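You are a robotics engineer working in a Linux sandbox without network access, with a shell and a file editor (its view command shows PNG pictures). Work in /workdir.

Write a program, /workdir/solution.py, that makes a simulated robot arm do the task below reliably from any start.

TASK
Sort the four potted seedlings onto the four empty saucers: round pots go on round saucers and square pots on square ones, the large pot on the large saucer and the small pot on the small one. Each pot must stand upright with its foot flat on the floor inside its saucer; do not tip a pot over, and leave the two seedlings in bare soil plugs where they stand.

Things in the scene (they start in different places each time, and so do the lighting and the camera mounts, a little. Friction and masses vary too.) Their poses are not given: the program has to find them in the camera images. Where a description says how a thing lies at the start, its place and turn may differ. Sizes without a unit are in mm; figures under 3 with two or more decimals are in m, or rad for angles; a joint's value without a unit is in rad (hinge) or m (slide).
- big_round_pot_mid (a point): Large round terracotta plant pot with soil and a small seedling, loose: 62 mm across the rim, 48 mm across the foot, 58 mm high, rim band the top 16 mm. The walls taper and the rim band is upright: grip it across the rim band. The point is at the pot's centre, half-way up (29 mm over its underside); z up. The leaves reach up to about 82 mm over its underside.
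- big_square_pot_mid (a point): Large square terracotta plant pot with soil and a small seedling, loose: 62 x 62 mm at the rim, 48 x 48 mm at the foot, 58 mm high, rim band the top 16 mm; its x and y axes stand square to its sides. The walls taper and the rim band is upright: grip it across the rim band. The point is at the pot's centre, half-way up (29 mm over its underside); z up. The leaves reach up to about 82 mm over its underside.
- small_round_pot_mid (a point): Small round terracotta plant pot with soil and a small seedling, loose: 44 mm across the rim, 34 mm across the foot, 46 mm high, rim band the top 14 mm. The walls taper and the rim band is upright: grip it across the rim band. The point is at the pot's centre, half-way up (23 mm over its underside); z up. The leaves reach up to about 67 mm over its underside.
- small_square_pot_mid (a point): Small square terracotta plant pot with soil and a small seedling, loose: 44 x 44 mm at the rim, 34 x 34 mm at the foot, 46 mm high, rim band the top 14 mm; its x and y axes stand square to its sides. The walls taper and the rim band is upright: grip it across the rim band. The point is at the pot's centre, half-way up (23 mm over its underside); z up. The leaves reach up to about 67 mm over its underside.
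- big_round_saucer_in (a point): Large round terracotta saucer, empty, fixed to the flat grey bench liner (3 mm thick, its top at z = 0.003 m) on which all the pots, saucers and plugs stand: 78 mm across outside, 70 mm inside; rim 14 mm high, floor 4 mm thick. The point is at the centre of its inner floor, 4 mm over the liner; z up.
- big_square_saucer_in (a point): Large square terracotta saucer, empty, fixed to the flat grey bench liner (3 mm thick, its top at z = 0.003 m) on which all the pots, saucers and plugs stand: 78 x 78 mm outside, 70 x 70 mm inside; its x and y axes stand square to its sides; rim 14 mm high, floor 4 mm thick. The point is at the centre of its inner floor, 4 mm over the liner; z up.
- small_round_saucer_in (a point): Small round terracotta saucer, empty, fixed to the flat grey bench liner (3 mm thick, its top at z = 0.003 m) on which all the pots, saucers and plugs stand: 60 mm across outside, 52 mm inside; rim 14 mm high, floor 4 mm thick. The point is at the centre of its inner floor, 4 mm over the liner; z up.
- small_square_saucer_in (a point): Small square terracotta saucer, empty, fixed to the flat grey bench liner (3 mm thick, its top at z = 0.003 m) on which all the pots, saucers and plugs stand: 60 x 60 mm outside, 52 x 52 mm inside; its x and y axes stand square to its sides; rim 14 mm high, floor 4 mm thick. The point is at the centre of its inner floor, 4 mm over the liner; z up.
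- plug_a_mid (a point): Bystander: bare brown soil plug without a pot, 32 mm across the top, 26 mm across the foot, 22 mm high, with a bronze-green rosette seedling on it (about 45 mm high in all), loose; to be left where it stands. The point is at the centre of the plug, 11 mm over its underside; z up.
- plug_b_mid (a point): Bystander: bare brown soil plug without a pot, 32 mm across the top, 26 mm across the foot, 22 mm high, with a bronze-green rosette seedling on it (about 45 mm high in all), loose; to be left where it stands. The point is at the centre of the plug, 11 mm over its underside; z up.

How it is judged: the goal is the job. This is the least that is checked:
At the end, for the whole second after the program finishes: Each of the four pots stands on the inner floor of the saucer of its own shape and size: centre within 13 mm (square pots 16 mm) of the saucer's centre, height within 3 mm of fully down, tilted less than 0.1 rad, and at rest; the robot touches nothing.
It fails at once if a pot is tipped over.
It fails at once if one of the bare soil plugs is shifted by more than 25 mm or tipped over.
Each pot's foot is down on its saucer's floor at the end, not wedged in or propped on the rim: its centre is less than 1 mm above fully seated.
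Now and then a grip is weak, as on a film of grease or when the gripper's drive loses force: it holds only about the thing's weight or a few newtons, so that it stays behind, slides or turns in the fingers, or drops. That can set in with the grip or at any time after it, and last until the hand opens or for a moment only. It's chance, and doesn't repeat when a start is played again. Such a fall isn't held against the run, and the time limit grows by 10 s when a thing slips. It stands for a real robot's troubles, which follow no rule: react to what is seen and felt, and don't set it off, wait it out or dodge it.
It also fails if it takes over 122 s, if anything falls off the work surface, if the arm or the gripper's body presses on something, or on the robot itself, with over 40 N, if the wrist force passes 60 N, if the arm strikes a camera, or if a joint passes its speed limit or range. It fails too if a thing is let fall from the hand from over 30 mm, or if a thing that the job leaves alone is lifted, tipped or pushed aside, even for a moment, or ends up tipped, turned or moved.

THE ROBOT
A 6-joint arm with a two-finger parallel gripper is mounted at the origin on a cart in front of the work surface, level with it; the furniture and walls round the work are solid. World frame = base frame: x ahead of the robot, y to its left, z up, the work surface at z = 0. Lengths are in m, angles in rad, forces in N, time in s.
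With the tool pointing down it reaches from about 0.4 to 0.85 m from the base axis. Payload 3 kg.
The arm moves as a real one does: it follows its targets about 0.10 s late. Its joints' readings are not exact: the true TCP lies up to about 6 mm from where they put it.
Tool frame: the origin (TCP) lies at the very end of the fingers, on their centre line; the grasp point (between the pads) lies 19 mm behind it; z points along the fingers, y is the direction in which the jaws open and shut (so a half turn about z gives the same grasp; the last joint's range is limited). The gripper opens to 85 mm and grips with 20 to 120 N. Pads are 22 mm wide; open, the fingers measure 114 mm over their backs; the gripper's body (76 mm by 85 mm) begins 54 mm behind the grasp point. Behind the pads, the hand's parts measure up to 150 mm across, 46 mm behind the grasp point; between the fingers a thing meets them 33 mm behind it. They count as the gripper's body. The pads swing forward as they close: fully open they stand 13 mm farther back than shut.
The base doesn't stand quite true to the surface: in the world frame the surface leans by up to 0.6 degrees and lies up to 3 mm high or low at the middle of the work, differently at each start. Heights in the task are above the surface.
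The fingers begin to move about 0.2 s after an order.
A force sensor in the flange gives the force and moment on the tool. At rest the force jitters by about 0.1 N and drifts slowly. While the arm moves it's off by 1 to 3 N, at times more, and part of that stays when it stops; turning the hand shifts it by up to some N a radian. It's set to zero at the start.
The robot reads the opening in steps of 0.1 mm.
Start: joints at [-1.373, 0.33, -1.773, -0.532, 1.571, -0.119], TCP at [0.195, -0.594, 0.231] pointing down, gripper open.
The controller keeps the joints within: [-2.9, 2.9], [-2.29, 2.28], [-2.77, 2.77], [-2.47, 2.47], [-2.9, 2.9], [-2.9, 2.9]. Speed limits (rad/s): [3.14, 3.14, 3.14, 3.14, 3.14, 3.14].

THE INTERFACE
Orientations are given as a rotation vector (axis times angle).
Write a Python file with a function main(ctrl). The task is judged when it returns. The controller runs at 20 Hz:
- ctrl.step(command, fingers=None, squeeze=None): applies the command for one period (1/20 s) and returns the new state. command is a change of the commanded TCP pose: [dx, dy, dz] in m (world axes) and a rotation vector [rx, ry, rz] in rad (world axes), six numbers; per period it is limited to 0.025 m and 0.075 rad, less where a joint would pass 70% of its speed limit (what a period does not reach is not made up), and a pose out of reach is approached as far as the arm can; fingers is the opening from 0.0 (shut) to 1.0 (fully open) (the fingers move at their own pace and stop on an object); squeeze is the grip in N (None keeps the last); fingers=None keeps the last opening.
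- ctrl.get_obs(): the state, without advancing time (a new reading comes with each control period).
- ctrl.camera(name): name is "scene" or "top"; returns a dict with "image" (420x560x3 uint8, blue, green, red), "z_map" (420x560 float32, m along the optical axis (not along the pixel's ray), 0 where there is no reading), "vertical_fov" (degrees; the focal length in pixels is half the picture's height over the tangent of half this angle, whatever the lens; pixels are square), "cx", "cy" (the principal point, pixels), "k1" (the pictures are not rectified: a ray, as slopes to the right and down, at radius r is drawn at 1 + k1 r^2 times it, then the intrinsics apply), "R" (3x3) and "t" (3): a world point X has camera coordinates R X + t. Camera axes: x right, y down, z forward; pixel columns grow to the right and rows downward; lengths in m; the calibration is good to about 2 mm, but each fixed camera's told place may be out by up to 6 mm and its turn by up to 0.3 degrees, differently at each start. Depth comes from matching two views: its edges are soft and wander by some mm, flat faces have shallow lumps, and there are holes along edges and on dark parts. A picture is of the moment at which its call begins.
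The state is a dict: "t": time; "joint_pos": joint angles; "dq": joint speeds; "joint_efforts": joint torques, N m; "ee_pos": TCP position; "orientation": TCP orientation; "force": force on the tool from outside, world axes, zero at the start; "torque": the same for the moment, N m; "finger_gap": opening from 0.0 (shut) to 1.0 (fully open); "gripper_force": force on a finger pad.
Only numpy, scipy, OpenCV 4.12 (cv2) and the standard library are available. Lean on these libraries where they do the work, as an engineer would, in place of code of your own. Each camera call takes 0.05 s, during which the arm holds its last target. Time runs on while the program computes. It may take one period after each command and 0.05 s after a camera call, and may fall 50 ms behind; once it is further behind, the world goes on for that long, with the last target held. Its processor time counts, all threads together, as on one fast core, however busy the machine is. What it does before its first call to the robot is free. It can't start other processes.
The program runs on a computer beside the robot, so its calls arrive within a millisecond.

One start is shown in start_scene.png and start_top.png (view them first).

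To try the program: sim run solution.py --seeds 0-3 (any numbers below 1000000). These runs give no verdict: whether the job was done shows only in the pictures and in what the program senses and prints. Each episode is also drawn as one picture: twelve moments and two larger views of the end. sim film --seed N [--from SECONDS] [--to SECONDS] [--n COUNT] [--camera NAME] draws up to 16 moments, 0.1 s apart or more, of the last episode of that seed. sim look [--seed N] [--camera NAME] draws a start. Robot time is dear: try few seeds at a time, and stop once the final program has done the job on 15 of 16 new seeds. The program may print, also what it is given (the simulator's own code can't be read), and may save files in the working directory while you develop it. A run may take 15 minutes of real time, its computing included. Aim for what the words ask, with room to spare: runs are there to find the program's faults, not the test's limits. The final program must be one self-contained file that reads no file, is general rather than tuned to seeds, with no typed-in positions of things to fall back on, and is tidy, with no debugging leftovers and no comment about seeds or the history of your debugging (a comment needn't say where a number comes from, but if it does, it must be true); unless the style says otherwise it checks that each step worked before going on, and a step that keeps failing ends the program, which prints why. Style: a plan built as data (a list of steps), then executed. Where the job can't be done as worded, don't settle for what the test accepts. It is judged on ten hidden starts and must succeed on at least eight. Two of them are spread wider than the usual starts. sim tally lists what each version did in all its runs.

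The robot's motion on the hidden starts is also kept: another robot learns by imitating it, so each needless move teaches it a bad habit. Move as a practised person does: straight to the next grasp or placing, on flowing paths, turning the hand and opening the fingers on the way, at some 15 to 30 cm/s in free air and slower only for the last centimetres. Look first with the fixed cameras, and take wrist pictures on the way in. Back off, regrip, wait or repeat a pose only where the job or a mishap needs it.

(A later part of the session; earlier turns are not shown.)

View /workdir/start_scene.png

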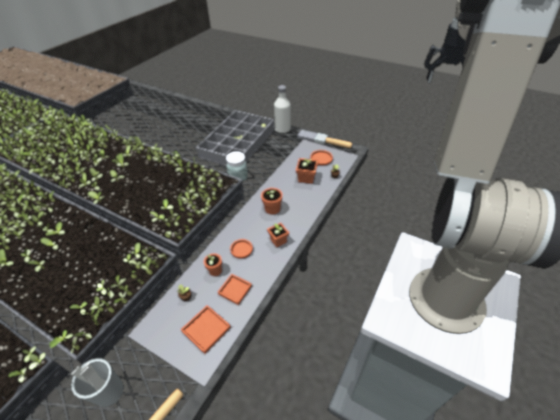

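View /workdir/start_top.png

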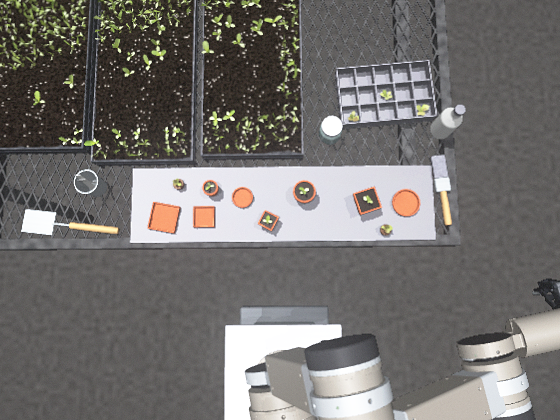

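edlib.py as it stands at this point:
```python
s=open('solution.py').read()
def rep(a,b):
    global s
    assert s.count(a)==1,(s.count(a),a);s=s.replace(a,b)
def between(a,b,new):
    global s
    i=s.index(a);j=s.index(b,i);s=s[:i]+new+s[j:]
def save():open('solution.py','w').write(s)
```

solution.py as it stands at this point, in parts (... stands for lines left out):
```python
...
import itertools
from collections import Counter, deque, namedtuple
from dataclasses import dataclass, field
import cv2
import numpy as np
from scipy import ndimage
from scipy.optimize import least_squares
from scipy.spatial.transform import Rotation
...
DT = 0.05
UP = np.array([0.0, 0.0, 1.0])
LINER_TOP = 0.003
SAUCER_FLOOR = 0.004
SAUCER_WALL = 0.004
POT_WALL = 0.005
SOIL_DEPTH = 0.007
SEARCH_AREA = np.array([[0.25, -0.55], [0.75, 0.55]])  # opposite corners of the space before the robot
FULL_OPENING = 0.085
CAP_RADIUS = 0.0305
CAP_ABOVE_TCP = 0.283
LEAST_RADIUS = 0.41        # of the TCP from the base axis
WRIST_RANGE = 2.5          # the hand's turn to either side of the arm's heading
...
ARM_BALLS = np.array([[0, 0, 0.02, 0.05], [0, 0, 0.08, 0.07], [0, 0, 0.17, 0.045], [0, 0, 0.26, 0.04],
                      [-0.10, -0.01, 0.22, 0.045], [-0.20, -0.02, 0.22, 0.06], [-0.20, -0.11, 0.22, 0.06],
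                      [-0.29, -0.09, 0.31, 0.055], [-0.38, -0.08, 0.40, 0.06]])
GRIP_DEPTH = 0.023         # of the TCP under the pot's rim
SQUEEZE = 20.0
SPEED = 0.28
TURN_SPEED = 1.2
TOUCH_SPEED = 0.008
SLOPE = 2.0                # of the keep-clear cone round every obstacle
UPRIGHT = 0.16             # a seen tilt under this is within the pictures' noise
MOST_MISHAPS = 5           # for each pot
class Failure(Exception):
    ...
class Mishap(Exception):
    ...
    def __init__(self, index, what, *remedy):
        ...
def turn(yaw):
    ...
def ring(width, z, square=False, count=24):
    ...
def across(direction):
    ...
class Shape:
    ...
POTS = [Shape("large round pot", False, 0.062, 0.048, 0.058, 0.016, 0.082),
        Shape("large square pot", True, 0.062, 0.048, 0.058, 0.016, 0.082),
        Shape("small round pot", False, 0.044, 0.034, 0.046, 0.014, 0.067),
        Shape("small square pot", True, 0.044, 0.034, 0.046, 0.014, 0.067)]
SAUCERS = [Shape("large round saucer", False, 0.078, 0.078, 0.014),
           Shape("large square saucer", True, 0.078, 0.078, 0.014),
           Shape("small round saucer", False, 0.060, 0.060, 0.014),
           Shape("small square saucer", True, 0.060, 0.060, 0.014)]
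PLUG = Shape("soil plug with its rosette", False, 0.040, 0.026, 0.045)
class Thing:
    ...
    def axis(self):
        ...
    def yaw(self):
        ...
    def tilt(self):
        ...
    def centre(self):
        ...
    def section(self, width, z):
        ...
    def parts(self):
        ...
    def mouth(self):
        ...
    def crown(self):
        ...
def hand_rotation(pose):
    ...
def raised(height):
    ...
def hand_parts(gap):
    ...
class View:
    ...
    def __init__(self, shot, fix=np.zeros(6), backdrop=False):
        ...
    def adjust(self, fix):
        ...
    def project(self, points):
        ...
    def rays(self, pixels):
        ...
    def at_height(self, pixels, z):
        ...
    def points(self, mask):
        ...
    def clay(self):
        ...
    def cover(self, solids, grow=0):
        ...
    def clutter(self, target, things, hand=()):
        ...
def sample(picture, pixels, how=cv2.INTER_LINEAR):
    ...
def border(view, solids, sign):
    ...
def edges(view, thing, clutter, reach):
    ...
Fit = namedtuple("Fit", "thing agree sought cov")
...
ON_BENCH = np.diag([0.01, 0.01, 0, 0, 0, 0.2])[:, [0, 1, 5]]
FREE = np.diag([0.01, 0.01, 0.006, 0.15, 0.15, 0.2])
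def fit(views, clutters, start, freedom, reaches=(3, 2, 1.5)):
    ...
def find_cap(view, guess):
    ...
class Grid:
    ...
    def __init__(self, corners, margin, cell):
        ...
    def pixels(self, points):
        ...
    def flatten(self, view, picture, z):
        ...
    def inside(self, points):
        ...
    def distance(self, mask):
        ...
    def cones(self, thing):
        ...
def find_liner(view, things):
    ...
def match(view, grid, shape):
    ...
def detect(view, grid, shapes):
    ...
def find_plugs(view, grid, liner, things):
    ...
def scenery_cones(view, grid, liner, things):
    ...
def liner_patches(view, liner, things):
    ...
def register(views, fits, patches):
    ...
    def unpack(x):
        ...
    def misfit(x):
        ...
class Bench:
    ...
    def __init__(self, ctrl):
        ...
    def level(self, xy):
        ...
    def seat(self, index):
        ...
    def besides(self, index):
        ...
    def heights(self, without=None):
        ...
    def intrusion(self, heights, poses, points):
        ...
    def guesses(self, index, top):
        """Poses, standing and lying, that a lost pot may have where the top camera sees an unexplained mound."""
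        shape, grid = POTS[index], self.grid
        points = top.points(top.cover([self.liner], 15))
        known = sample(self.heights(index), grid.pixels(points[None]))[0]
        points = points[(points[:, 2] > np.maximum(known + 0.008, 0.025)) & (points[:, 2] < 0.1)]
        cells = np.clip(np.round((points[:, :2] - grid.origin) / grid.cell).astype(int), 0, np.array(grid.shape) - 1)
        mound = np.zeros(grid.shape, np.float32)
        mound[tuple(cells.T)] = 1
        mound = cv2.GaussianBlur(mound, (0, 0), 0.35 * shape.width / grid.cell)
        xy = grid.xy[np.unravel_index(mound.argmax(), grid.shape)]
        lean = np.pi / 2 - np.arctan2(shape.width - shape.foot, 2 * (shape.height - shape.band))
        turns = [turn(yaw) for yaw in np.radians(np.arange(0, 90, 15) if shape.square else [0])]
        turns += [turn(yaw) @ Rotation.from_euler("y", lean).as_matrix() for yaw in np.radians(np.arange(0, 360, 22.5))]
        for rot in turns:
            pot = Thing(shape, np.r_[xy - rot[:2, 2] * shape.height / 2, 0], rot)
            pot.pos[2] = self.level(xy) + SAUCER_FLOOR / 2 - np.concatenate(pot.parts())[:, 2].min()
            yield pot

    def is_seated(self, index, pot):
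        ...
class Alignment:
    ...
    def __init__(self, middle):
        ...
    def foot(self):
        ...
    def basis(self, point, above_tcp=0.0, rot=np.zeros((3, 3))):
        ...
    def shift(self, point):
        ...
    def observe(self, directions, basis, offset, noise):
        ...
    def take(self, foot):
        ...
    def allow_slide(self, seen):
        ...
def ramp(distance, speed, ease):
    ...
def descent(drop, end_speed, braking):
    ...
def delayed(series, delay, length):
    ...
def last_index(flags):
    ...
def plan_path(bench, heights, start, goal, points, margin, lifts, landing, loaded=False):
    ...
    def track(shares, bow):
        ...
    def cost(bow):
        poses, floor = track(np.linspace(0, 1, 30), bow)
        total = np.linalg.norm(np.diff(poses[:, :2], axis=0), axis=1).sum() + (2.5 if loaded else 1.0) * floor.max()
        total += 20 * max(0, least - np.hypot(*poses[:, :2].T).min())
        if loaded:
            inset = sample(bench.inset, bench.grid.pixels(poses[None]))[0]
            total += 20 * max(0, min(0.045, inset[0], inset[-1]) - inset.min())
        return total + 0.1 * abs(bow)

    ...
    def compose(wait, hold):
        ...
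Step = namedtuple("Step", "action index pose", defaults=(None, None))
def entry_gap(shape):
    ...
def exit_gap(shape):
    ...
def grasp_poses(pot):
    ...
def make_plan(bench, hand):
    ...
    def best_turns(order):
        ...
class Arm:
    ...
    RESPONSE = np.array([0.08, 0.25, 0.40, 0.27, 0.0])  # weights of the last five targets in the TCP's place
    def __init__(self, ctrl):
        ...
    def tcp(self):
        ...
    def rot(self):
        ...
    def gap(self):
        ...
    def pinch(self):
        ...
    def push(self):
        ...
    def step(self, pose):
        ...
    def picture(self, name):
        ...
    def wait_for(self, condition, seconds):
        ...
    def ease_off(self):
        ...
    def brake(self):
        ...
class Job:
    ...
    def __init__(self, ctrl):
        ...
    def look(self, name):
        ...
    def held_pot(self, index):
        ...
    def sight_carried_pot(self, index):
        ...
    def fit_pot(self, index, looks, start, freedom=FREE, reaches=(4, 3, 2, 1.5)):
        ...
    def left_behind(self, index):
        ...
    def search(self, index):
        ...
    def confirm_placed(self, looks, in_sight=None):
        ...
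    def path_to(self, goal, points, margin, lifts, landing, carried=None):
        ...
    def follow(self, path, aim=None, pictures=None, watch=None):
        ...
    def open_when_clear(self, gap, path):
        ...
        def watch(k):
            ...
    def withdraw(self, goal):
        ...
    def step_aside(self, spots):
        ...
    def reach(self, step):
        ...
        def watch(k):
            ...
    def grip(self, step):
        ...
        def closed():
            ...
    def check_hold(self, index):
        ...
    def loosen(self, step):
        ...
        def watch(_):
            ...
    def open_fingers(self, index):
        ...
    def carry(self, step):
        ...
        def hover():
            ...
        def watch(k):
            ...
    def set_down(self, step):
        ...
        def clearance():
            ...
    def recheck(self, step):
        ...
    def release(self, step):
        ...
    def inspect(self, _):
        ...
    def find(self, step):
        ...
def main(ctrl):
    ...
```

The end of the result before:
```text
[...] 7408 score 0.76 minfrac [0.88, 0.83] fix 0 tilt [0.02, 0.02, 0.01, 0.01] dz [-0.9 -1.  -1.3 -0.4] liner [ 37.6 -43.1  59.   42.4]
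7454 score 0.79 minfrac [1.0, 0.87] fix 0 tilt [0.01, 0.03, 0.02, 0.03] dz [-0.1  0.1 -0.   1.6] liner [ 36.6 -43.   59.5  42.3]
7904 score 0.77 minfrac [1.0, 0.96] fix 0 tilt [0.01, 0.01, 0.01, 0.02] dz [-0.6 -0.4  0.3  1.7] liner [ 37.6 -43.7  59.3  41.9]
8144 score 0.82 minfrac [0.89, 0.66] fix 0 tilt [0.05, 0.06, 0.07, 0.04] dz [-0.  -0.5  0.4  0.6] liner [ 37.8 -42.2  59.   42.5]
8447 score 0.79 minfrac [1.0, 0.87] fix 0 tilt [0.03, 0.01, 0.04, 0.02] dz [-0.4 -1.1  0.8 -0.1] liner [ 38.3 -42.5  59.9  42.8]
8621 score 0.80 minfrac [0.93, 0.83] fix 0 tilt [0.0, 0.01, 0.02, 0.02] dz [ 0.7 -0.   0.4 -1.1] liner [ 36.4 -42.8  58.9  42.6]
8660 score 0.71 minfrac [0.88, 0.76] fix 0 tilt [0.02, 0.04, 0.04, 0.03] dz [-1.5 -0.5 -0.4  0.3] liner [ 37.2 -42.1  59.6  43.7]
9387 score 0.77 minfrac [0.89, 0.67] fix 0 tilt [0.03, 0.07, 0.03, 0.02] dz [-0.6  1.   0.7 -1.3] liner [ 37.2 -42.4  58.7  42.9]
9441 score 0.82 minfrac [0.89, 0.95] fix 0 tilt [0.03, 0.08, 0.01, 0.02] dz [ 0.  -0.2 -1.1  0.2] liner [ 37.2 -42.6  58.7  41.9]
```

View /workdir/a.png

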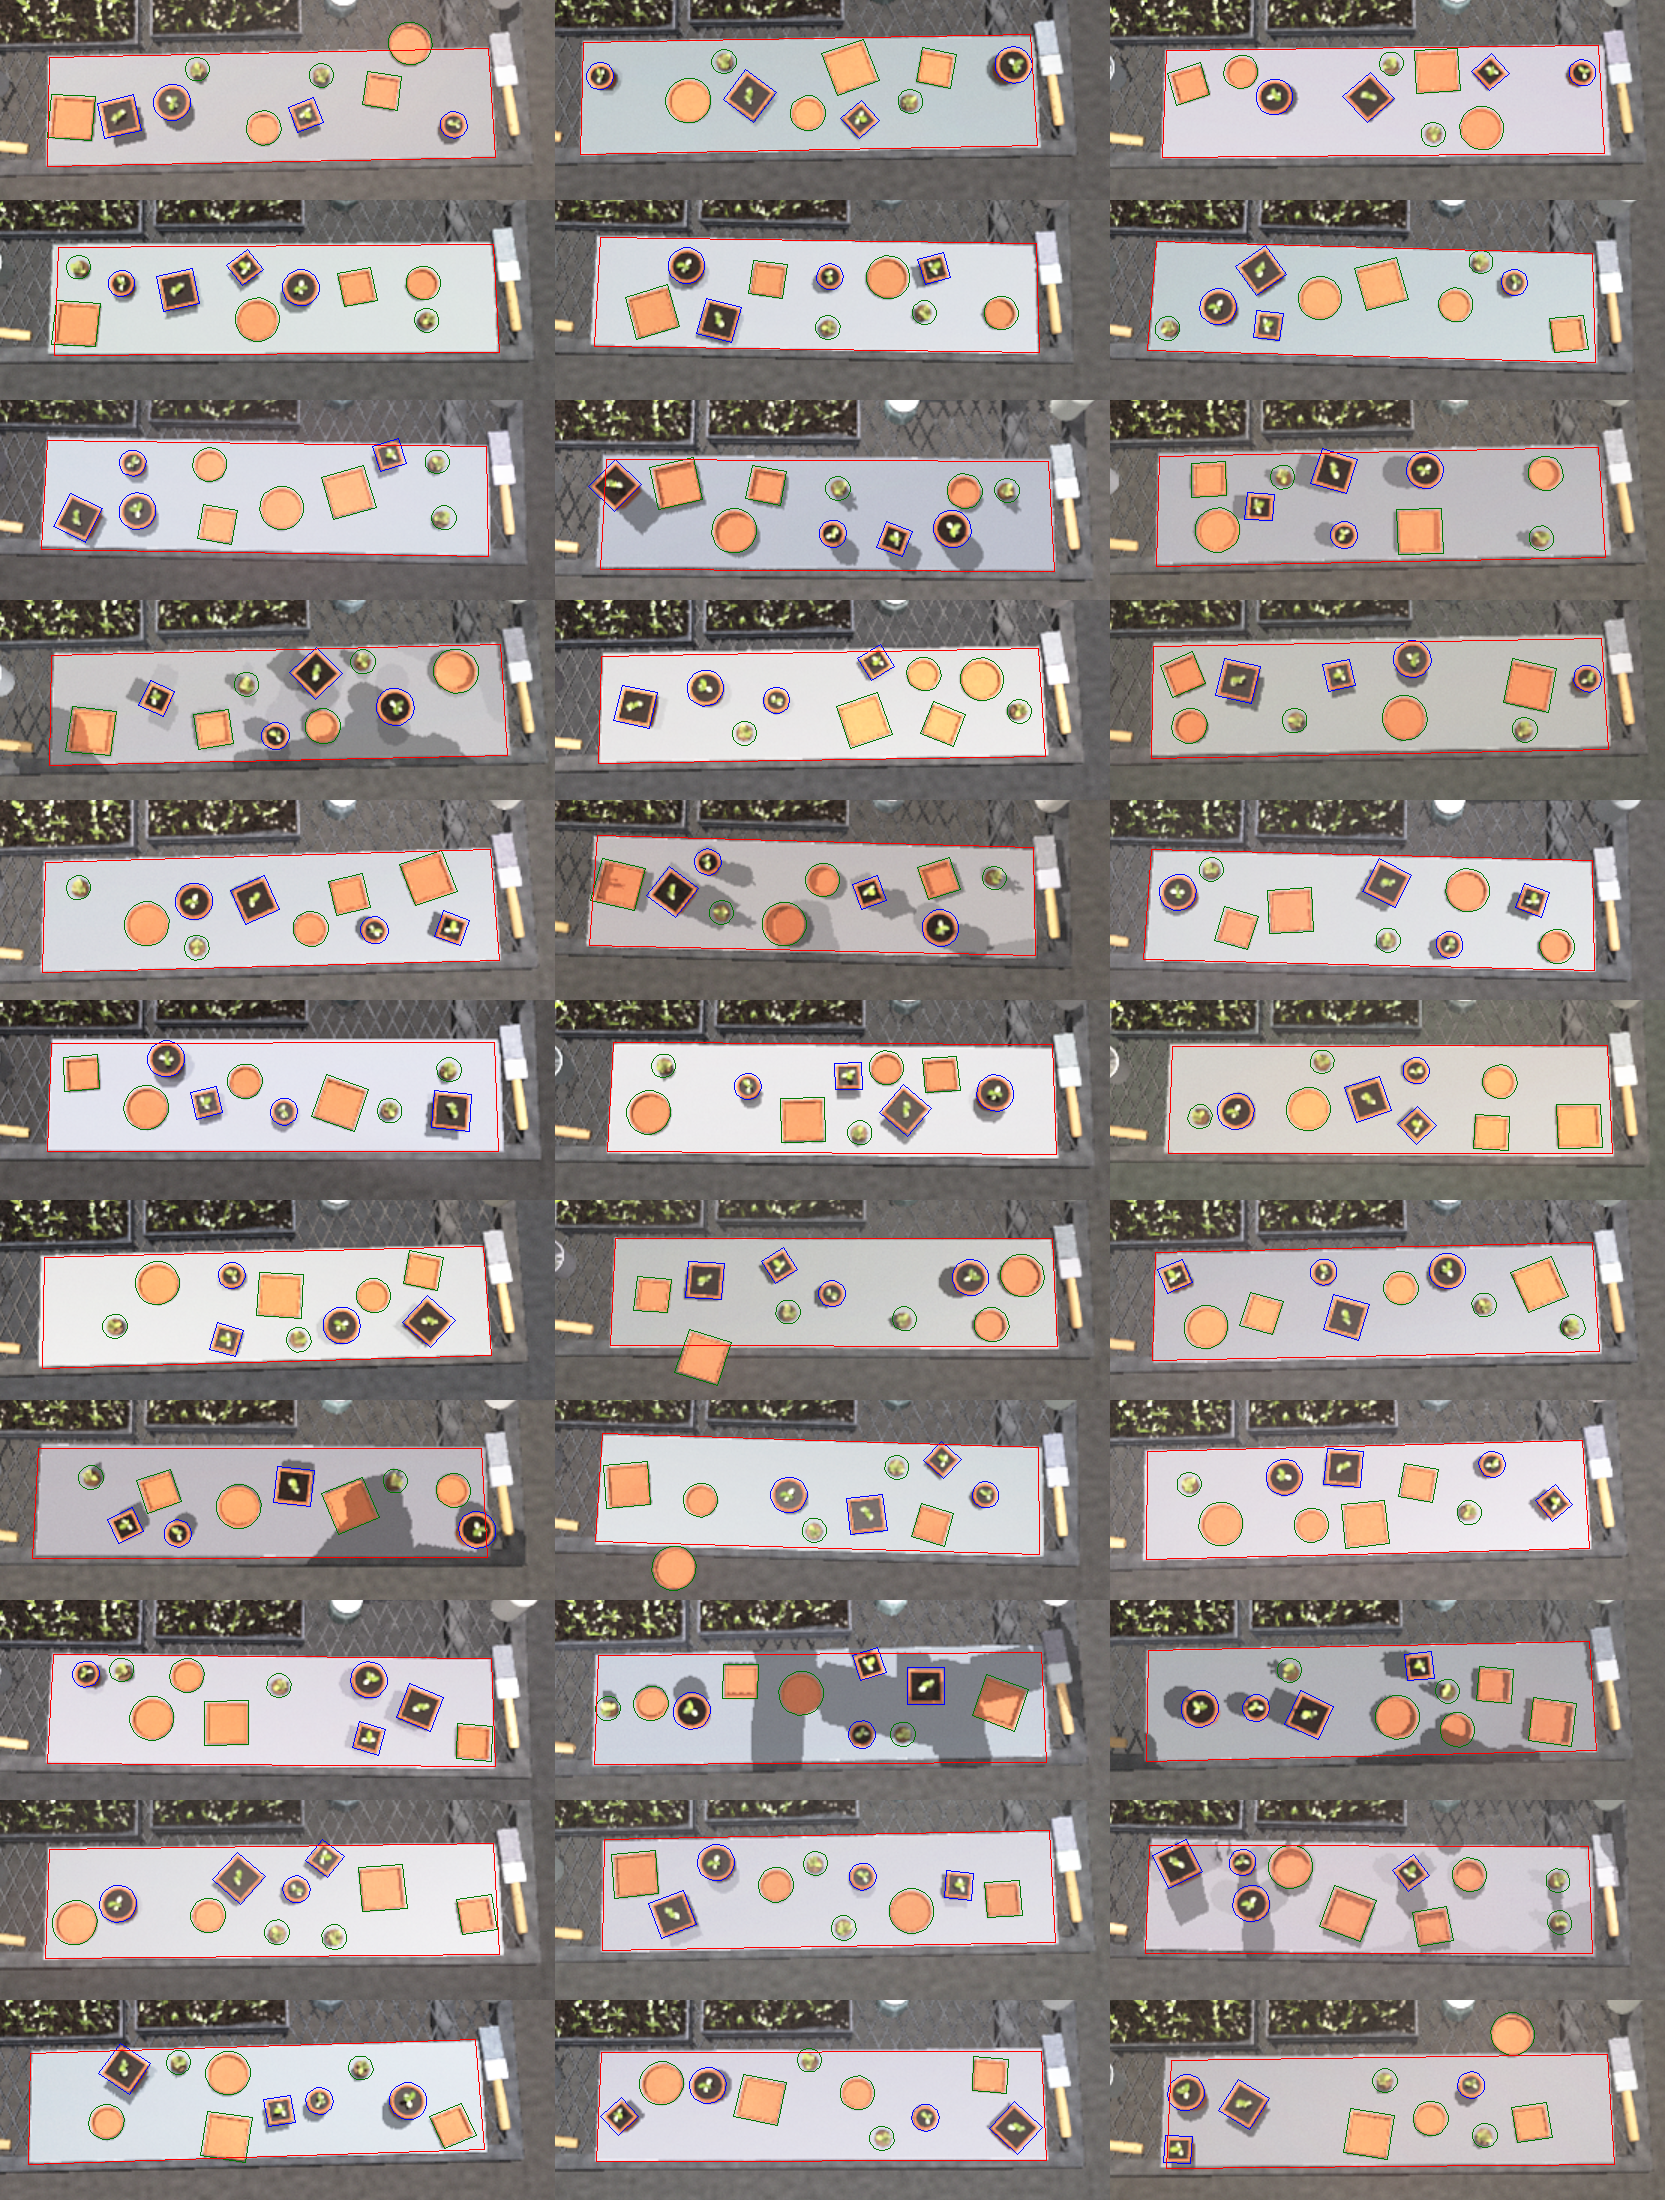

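```bash
cd /workdir; cat > ed11.py <<'E'
from edlib import *
rep("inset[-1]) - inset.min())\n","inset[-1]) - inset.min()) + 4 * (0.03 - inset).clip(0).mean()\n")
rep("top.cover([self.liner], 15)","top.cover([self.liner] + [saucer.parts()[0] for saucer in self.saucers], 15)")
save()
E
python3 ed11.py; sim run solution.py --seeds 212,224,226,234 | grep -v -e printed -e drawn | sed 's/(forces.*limit)//'
```

```text
seed 212: ran (25.52 s, 0.42 s of it while the program computed)
  peaks : {'wrist_N': 25.99, 'joint_speed': 0.26}
    set_down: the small square pot touched something above its saucer's floor
    All four pots are seen seated in their saucers.
seed 224: ran (28.66 s, 0.41 s of it while the program computed)
  peaks : {'wrist_N': 19.41, 'joint_speed': 0.39}
    All four pots are seen seated in their saucers.
seed 226: ran (25.07 s, 0.38 s of it while the program computed)
  peaks : {'wrist_N': 22.91, 'joint_speed': 0.33}
    All four pots are seen seated in their saucers.
seed 234: ran (23.22 s, 0.37 s of it while the program computed)
  peaks : {'wrist_N': 25.23, 'joint_speed': 0.38}
    All four pots are seen seated in their saucers.
4 run
```

```bash
cd /workdir; sim run solution.py --seeds 300-307 | grep -v -e printed -e drawn | sed 's/(forces.*limit)//'; sim film --seed 212 --from 2 --to 14 --n 16
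```

```text
seed 300: ran (24.27 s, 0.38 s of it while the program computed)
  peaks : {'wrist_N': 16.47, 'joint_speed': 0.3}
    All four pots are seen seated in their saucers.
seed 301: ran (23.99 s, 0.39 s of it while the program computed)
  peaks : {'wrist_N': 20.84, 'joint_speed': 0.3}
    carry: the small square pot was felt to slip as it was lifted
    All four pots are seen seated in their saucers.
seed 302: ran (23.89 s, 0.39 s of it while the program computed)
  peaks : {'wrist_N': 22.91, 'joint_speed': 0.44}
    All four pots are seen seated in their saucers.
seed 303: ran (25.06 s, 0.36 s of it while the program computed)
  peaks : {'wrist_N': 26.35, 'joint_speed': 0.38}
    All four pots are seen seated in their saucers.
seed 304: ran (22.43 s, 0.38 s of it while the program computed)
  peaks : {'wrist_N': 21.86, 'joint_speed': 0.47}
    All four pots are seen seated in their saucers.
seed 305: ran (24.88 s, 0.33 s of it while the program computed)
  peaks : {'wrist_N': 19.08, 'joint_speed': 0.34}
    All four pots are seen seated in their saucers.
seed 306: ran (24.64 s, 0.34 s of it while the program computed)
  peaks : {'wrist_N': 20.88, 'joint_speed': 0.35}
    All four pots are seen seated in their saucers.
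seed 307: ran (27.04 s, 0.29 s of it while the program computed)
  peaks : {'wrist_N': 19.35, 'joint_speed': 0.37}
    All four pots are seen seated in their saucers.
8 run
picture: /workdir/pics/part_0_212.png
```

```bash
cd /workdir; sim run solution.py --seeds 308-315 | grep -v -e printed -e drawn | sed 's/(forces.*limit)//'; python3 - <<'E'
import cv2,glob,os,numpy as np
T=[]
for s in [*range(300,316),212,224,226,234]:
    f=max(glob.glob('pics/film_*_%d.png'%s),key=os.path.getmtime);I=cv2.imread(f)
    a=cv2.resize(I[675+140:675+290,110:490],(836,330),interpolation=cv2.INTER_CUBIC);b=I[675+120:675+450,730:1050]
    im=cv2.convertScaleAbs(np.hstack([a,b]),alpha=1.4);im=cv2.resize(im,None,fx=.8,fy=.8,interpolation=cv2.INTER_AREA);cv2.putText(im,str(s),(5,20),0,.7,(0,255,255),2);T.append(im)
cv2.imwrite('a.png',np.vstack([np.hstack(T[i:i+2]) for i in range(0,10,2)]));cv2.imwrite('b.png',np.vstack([np.hstack(T[i:i+2]) for i in range(10,20,2)]))
E
sim tally | tail -30; grep -n -i -e seed\\b -e print -e "open(" solution.py
```

View /workdir/a.png

View /workdir/b.png

```text
seed 308: ran (23.76 s, 0.36 s of it while the program computed)
  peaks : {'wrist_N': 26.02, 'joint_speed': 0.45}
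    All four pots are seen seated in their saucers.
seed 309: ran (24.92 s, 0.37 s of it while the program computed)
  peaks : {'wrist_N': 23.85, 'joint_speed': 0.3}
    All four pots are seen seated in their saucers.
seed 310: ran (25.57 s, 0.37 s of it while the program computed)
  peaks : {'wrist_N': 52.31, 'joint_speed': 0.59}
    carry: the small square pot was felt to slip as it was lifted
    All four pots are seen seated in their saucers.
seed 311: ran (27.42 s, 0.38 s of it while the program computed)
  peaks : {'wrist_N': 20.49, 'joint_speed': 0.33}
    All four pots are seen seated in their saucers.
seed 312: ran (24.88 s, 0.38 s of it while the program computed)
  peaks : {'wrist_N': 17.98, 'joint_speed': 0.44}
    All four pots are seen seated in their saucers.
seed 313: ran (24.9 s, 0.35 s of it while the program computed)
  peaks : {'wrist_N': 28.64, 'joint_speed': 0.37}
    All four pots are seen seated in their saucers.
seed 314: ran (23.54 s, 0.39 s of it while the program computed)
  peaks : {'wrist_N': 21.78, 'joint_speed': 0.43}
    All four pots are seen seated in their saucers.
seed 315: ran (24.14 s, 0.34 s of it while the program computed)
  peaks : {'wrist_N': 20.9, 'joint_speed': 0.42}
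    carry: the large round pot was felt to slip as it was lifted
    All four pots are seen seated in their saucers.
8 run
versions 1-1: 4 runs
version 2, e1.py: 1 runs, on seeds 1; peak wrist force 30 N, highest fall 0 mm
version 3, dev.py: 2 runs, on seeds 0-1; peak wrist force 12 N, highest fall 0 mm
version 4, dev.py: 4 runs, on seeds 2-5; peak wrist force 25 N, highest fall 1 mm
version 5, grab.py: 33 runs, on seeds 5-28,113,203,212,220,224,226,229,233-234; peak wrist force 0 N, highest fall 0 mm
version 6, dev.py: 4 runs, on seeds 5,11,20,23; peak wrist force 32 N, highest fall 0 mm
version 7, dev.py: 8 runs, on seeds 6-10,12-14; peak wrist force 32 N, highest fall 0 mm
version 8, devf.py: 2 runs, on seeds 15-16; peak wrist force 42 N, highest fall 1 mm
version 9, devf.py: 2 runs, on seeds 17-18; peak wrist force 10 N, highest fall 56 mm
version 10, devf.py: 1 runs, on seeds 15; peak wrist force 22 N, highest fall 0 mm
version 11, devf.py: 2 runs, on seeds 19,21; peak wrist force 42 N, highest fall 40 mm
version 12, solution.py: 16 runs, on seeds 100-115; peak wrist force 30 N, highest fall 0 mm
version 13, solution.py as it stands: 20 runs, on seeds 212,224,226,234,300-315; peak wrist force 52 N, highest fall 0 mm
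1166:                print(f"{step.action}: {mishap}")
1171:        print("All four pots are seen seated in their saucers.")
1173:        print(f"Stopped: {failure}.")
```

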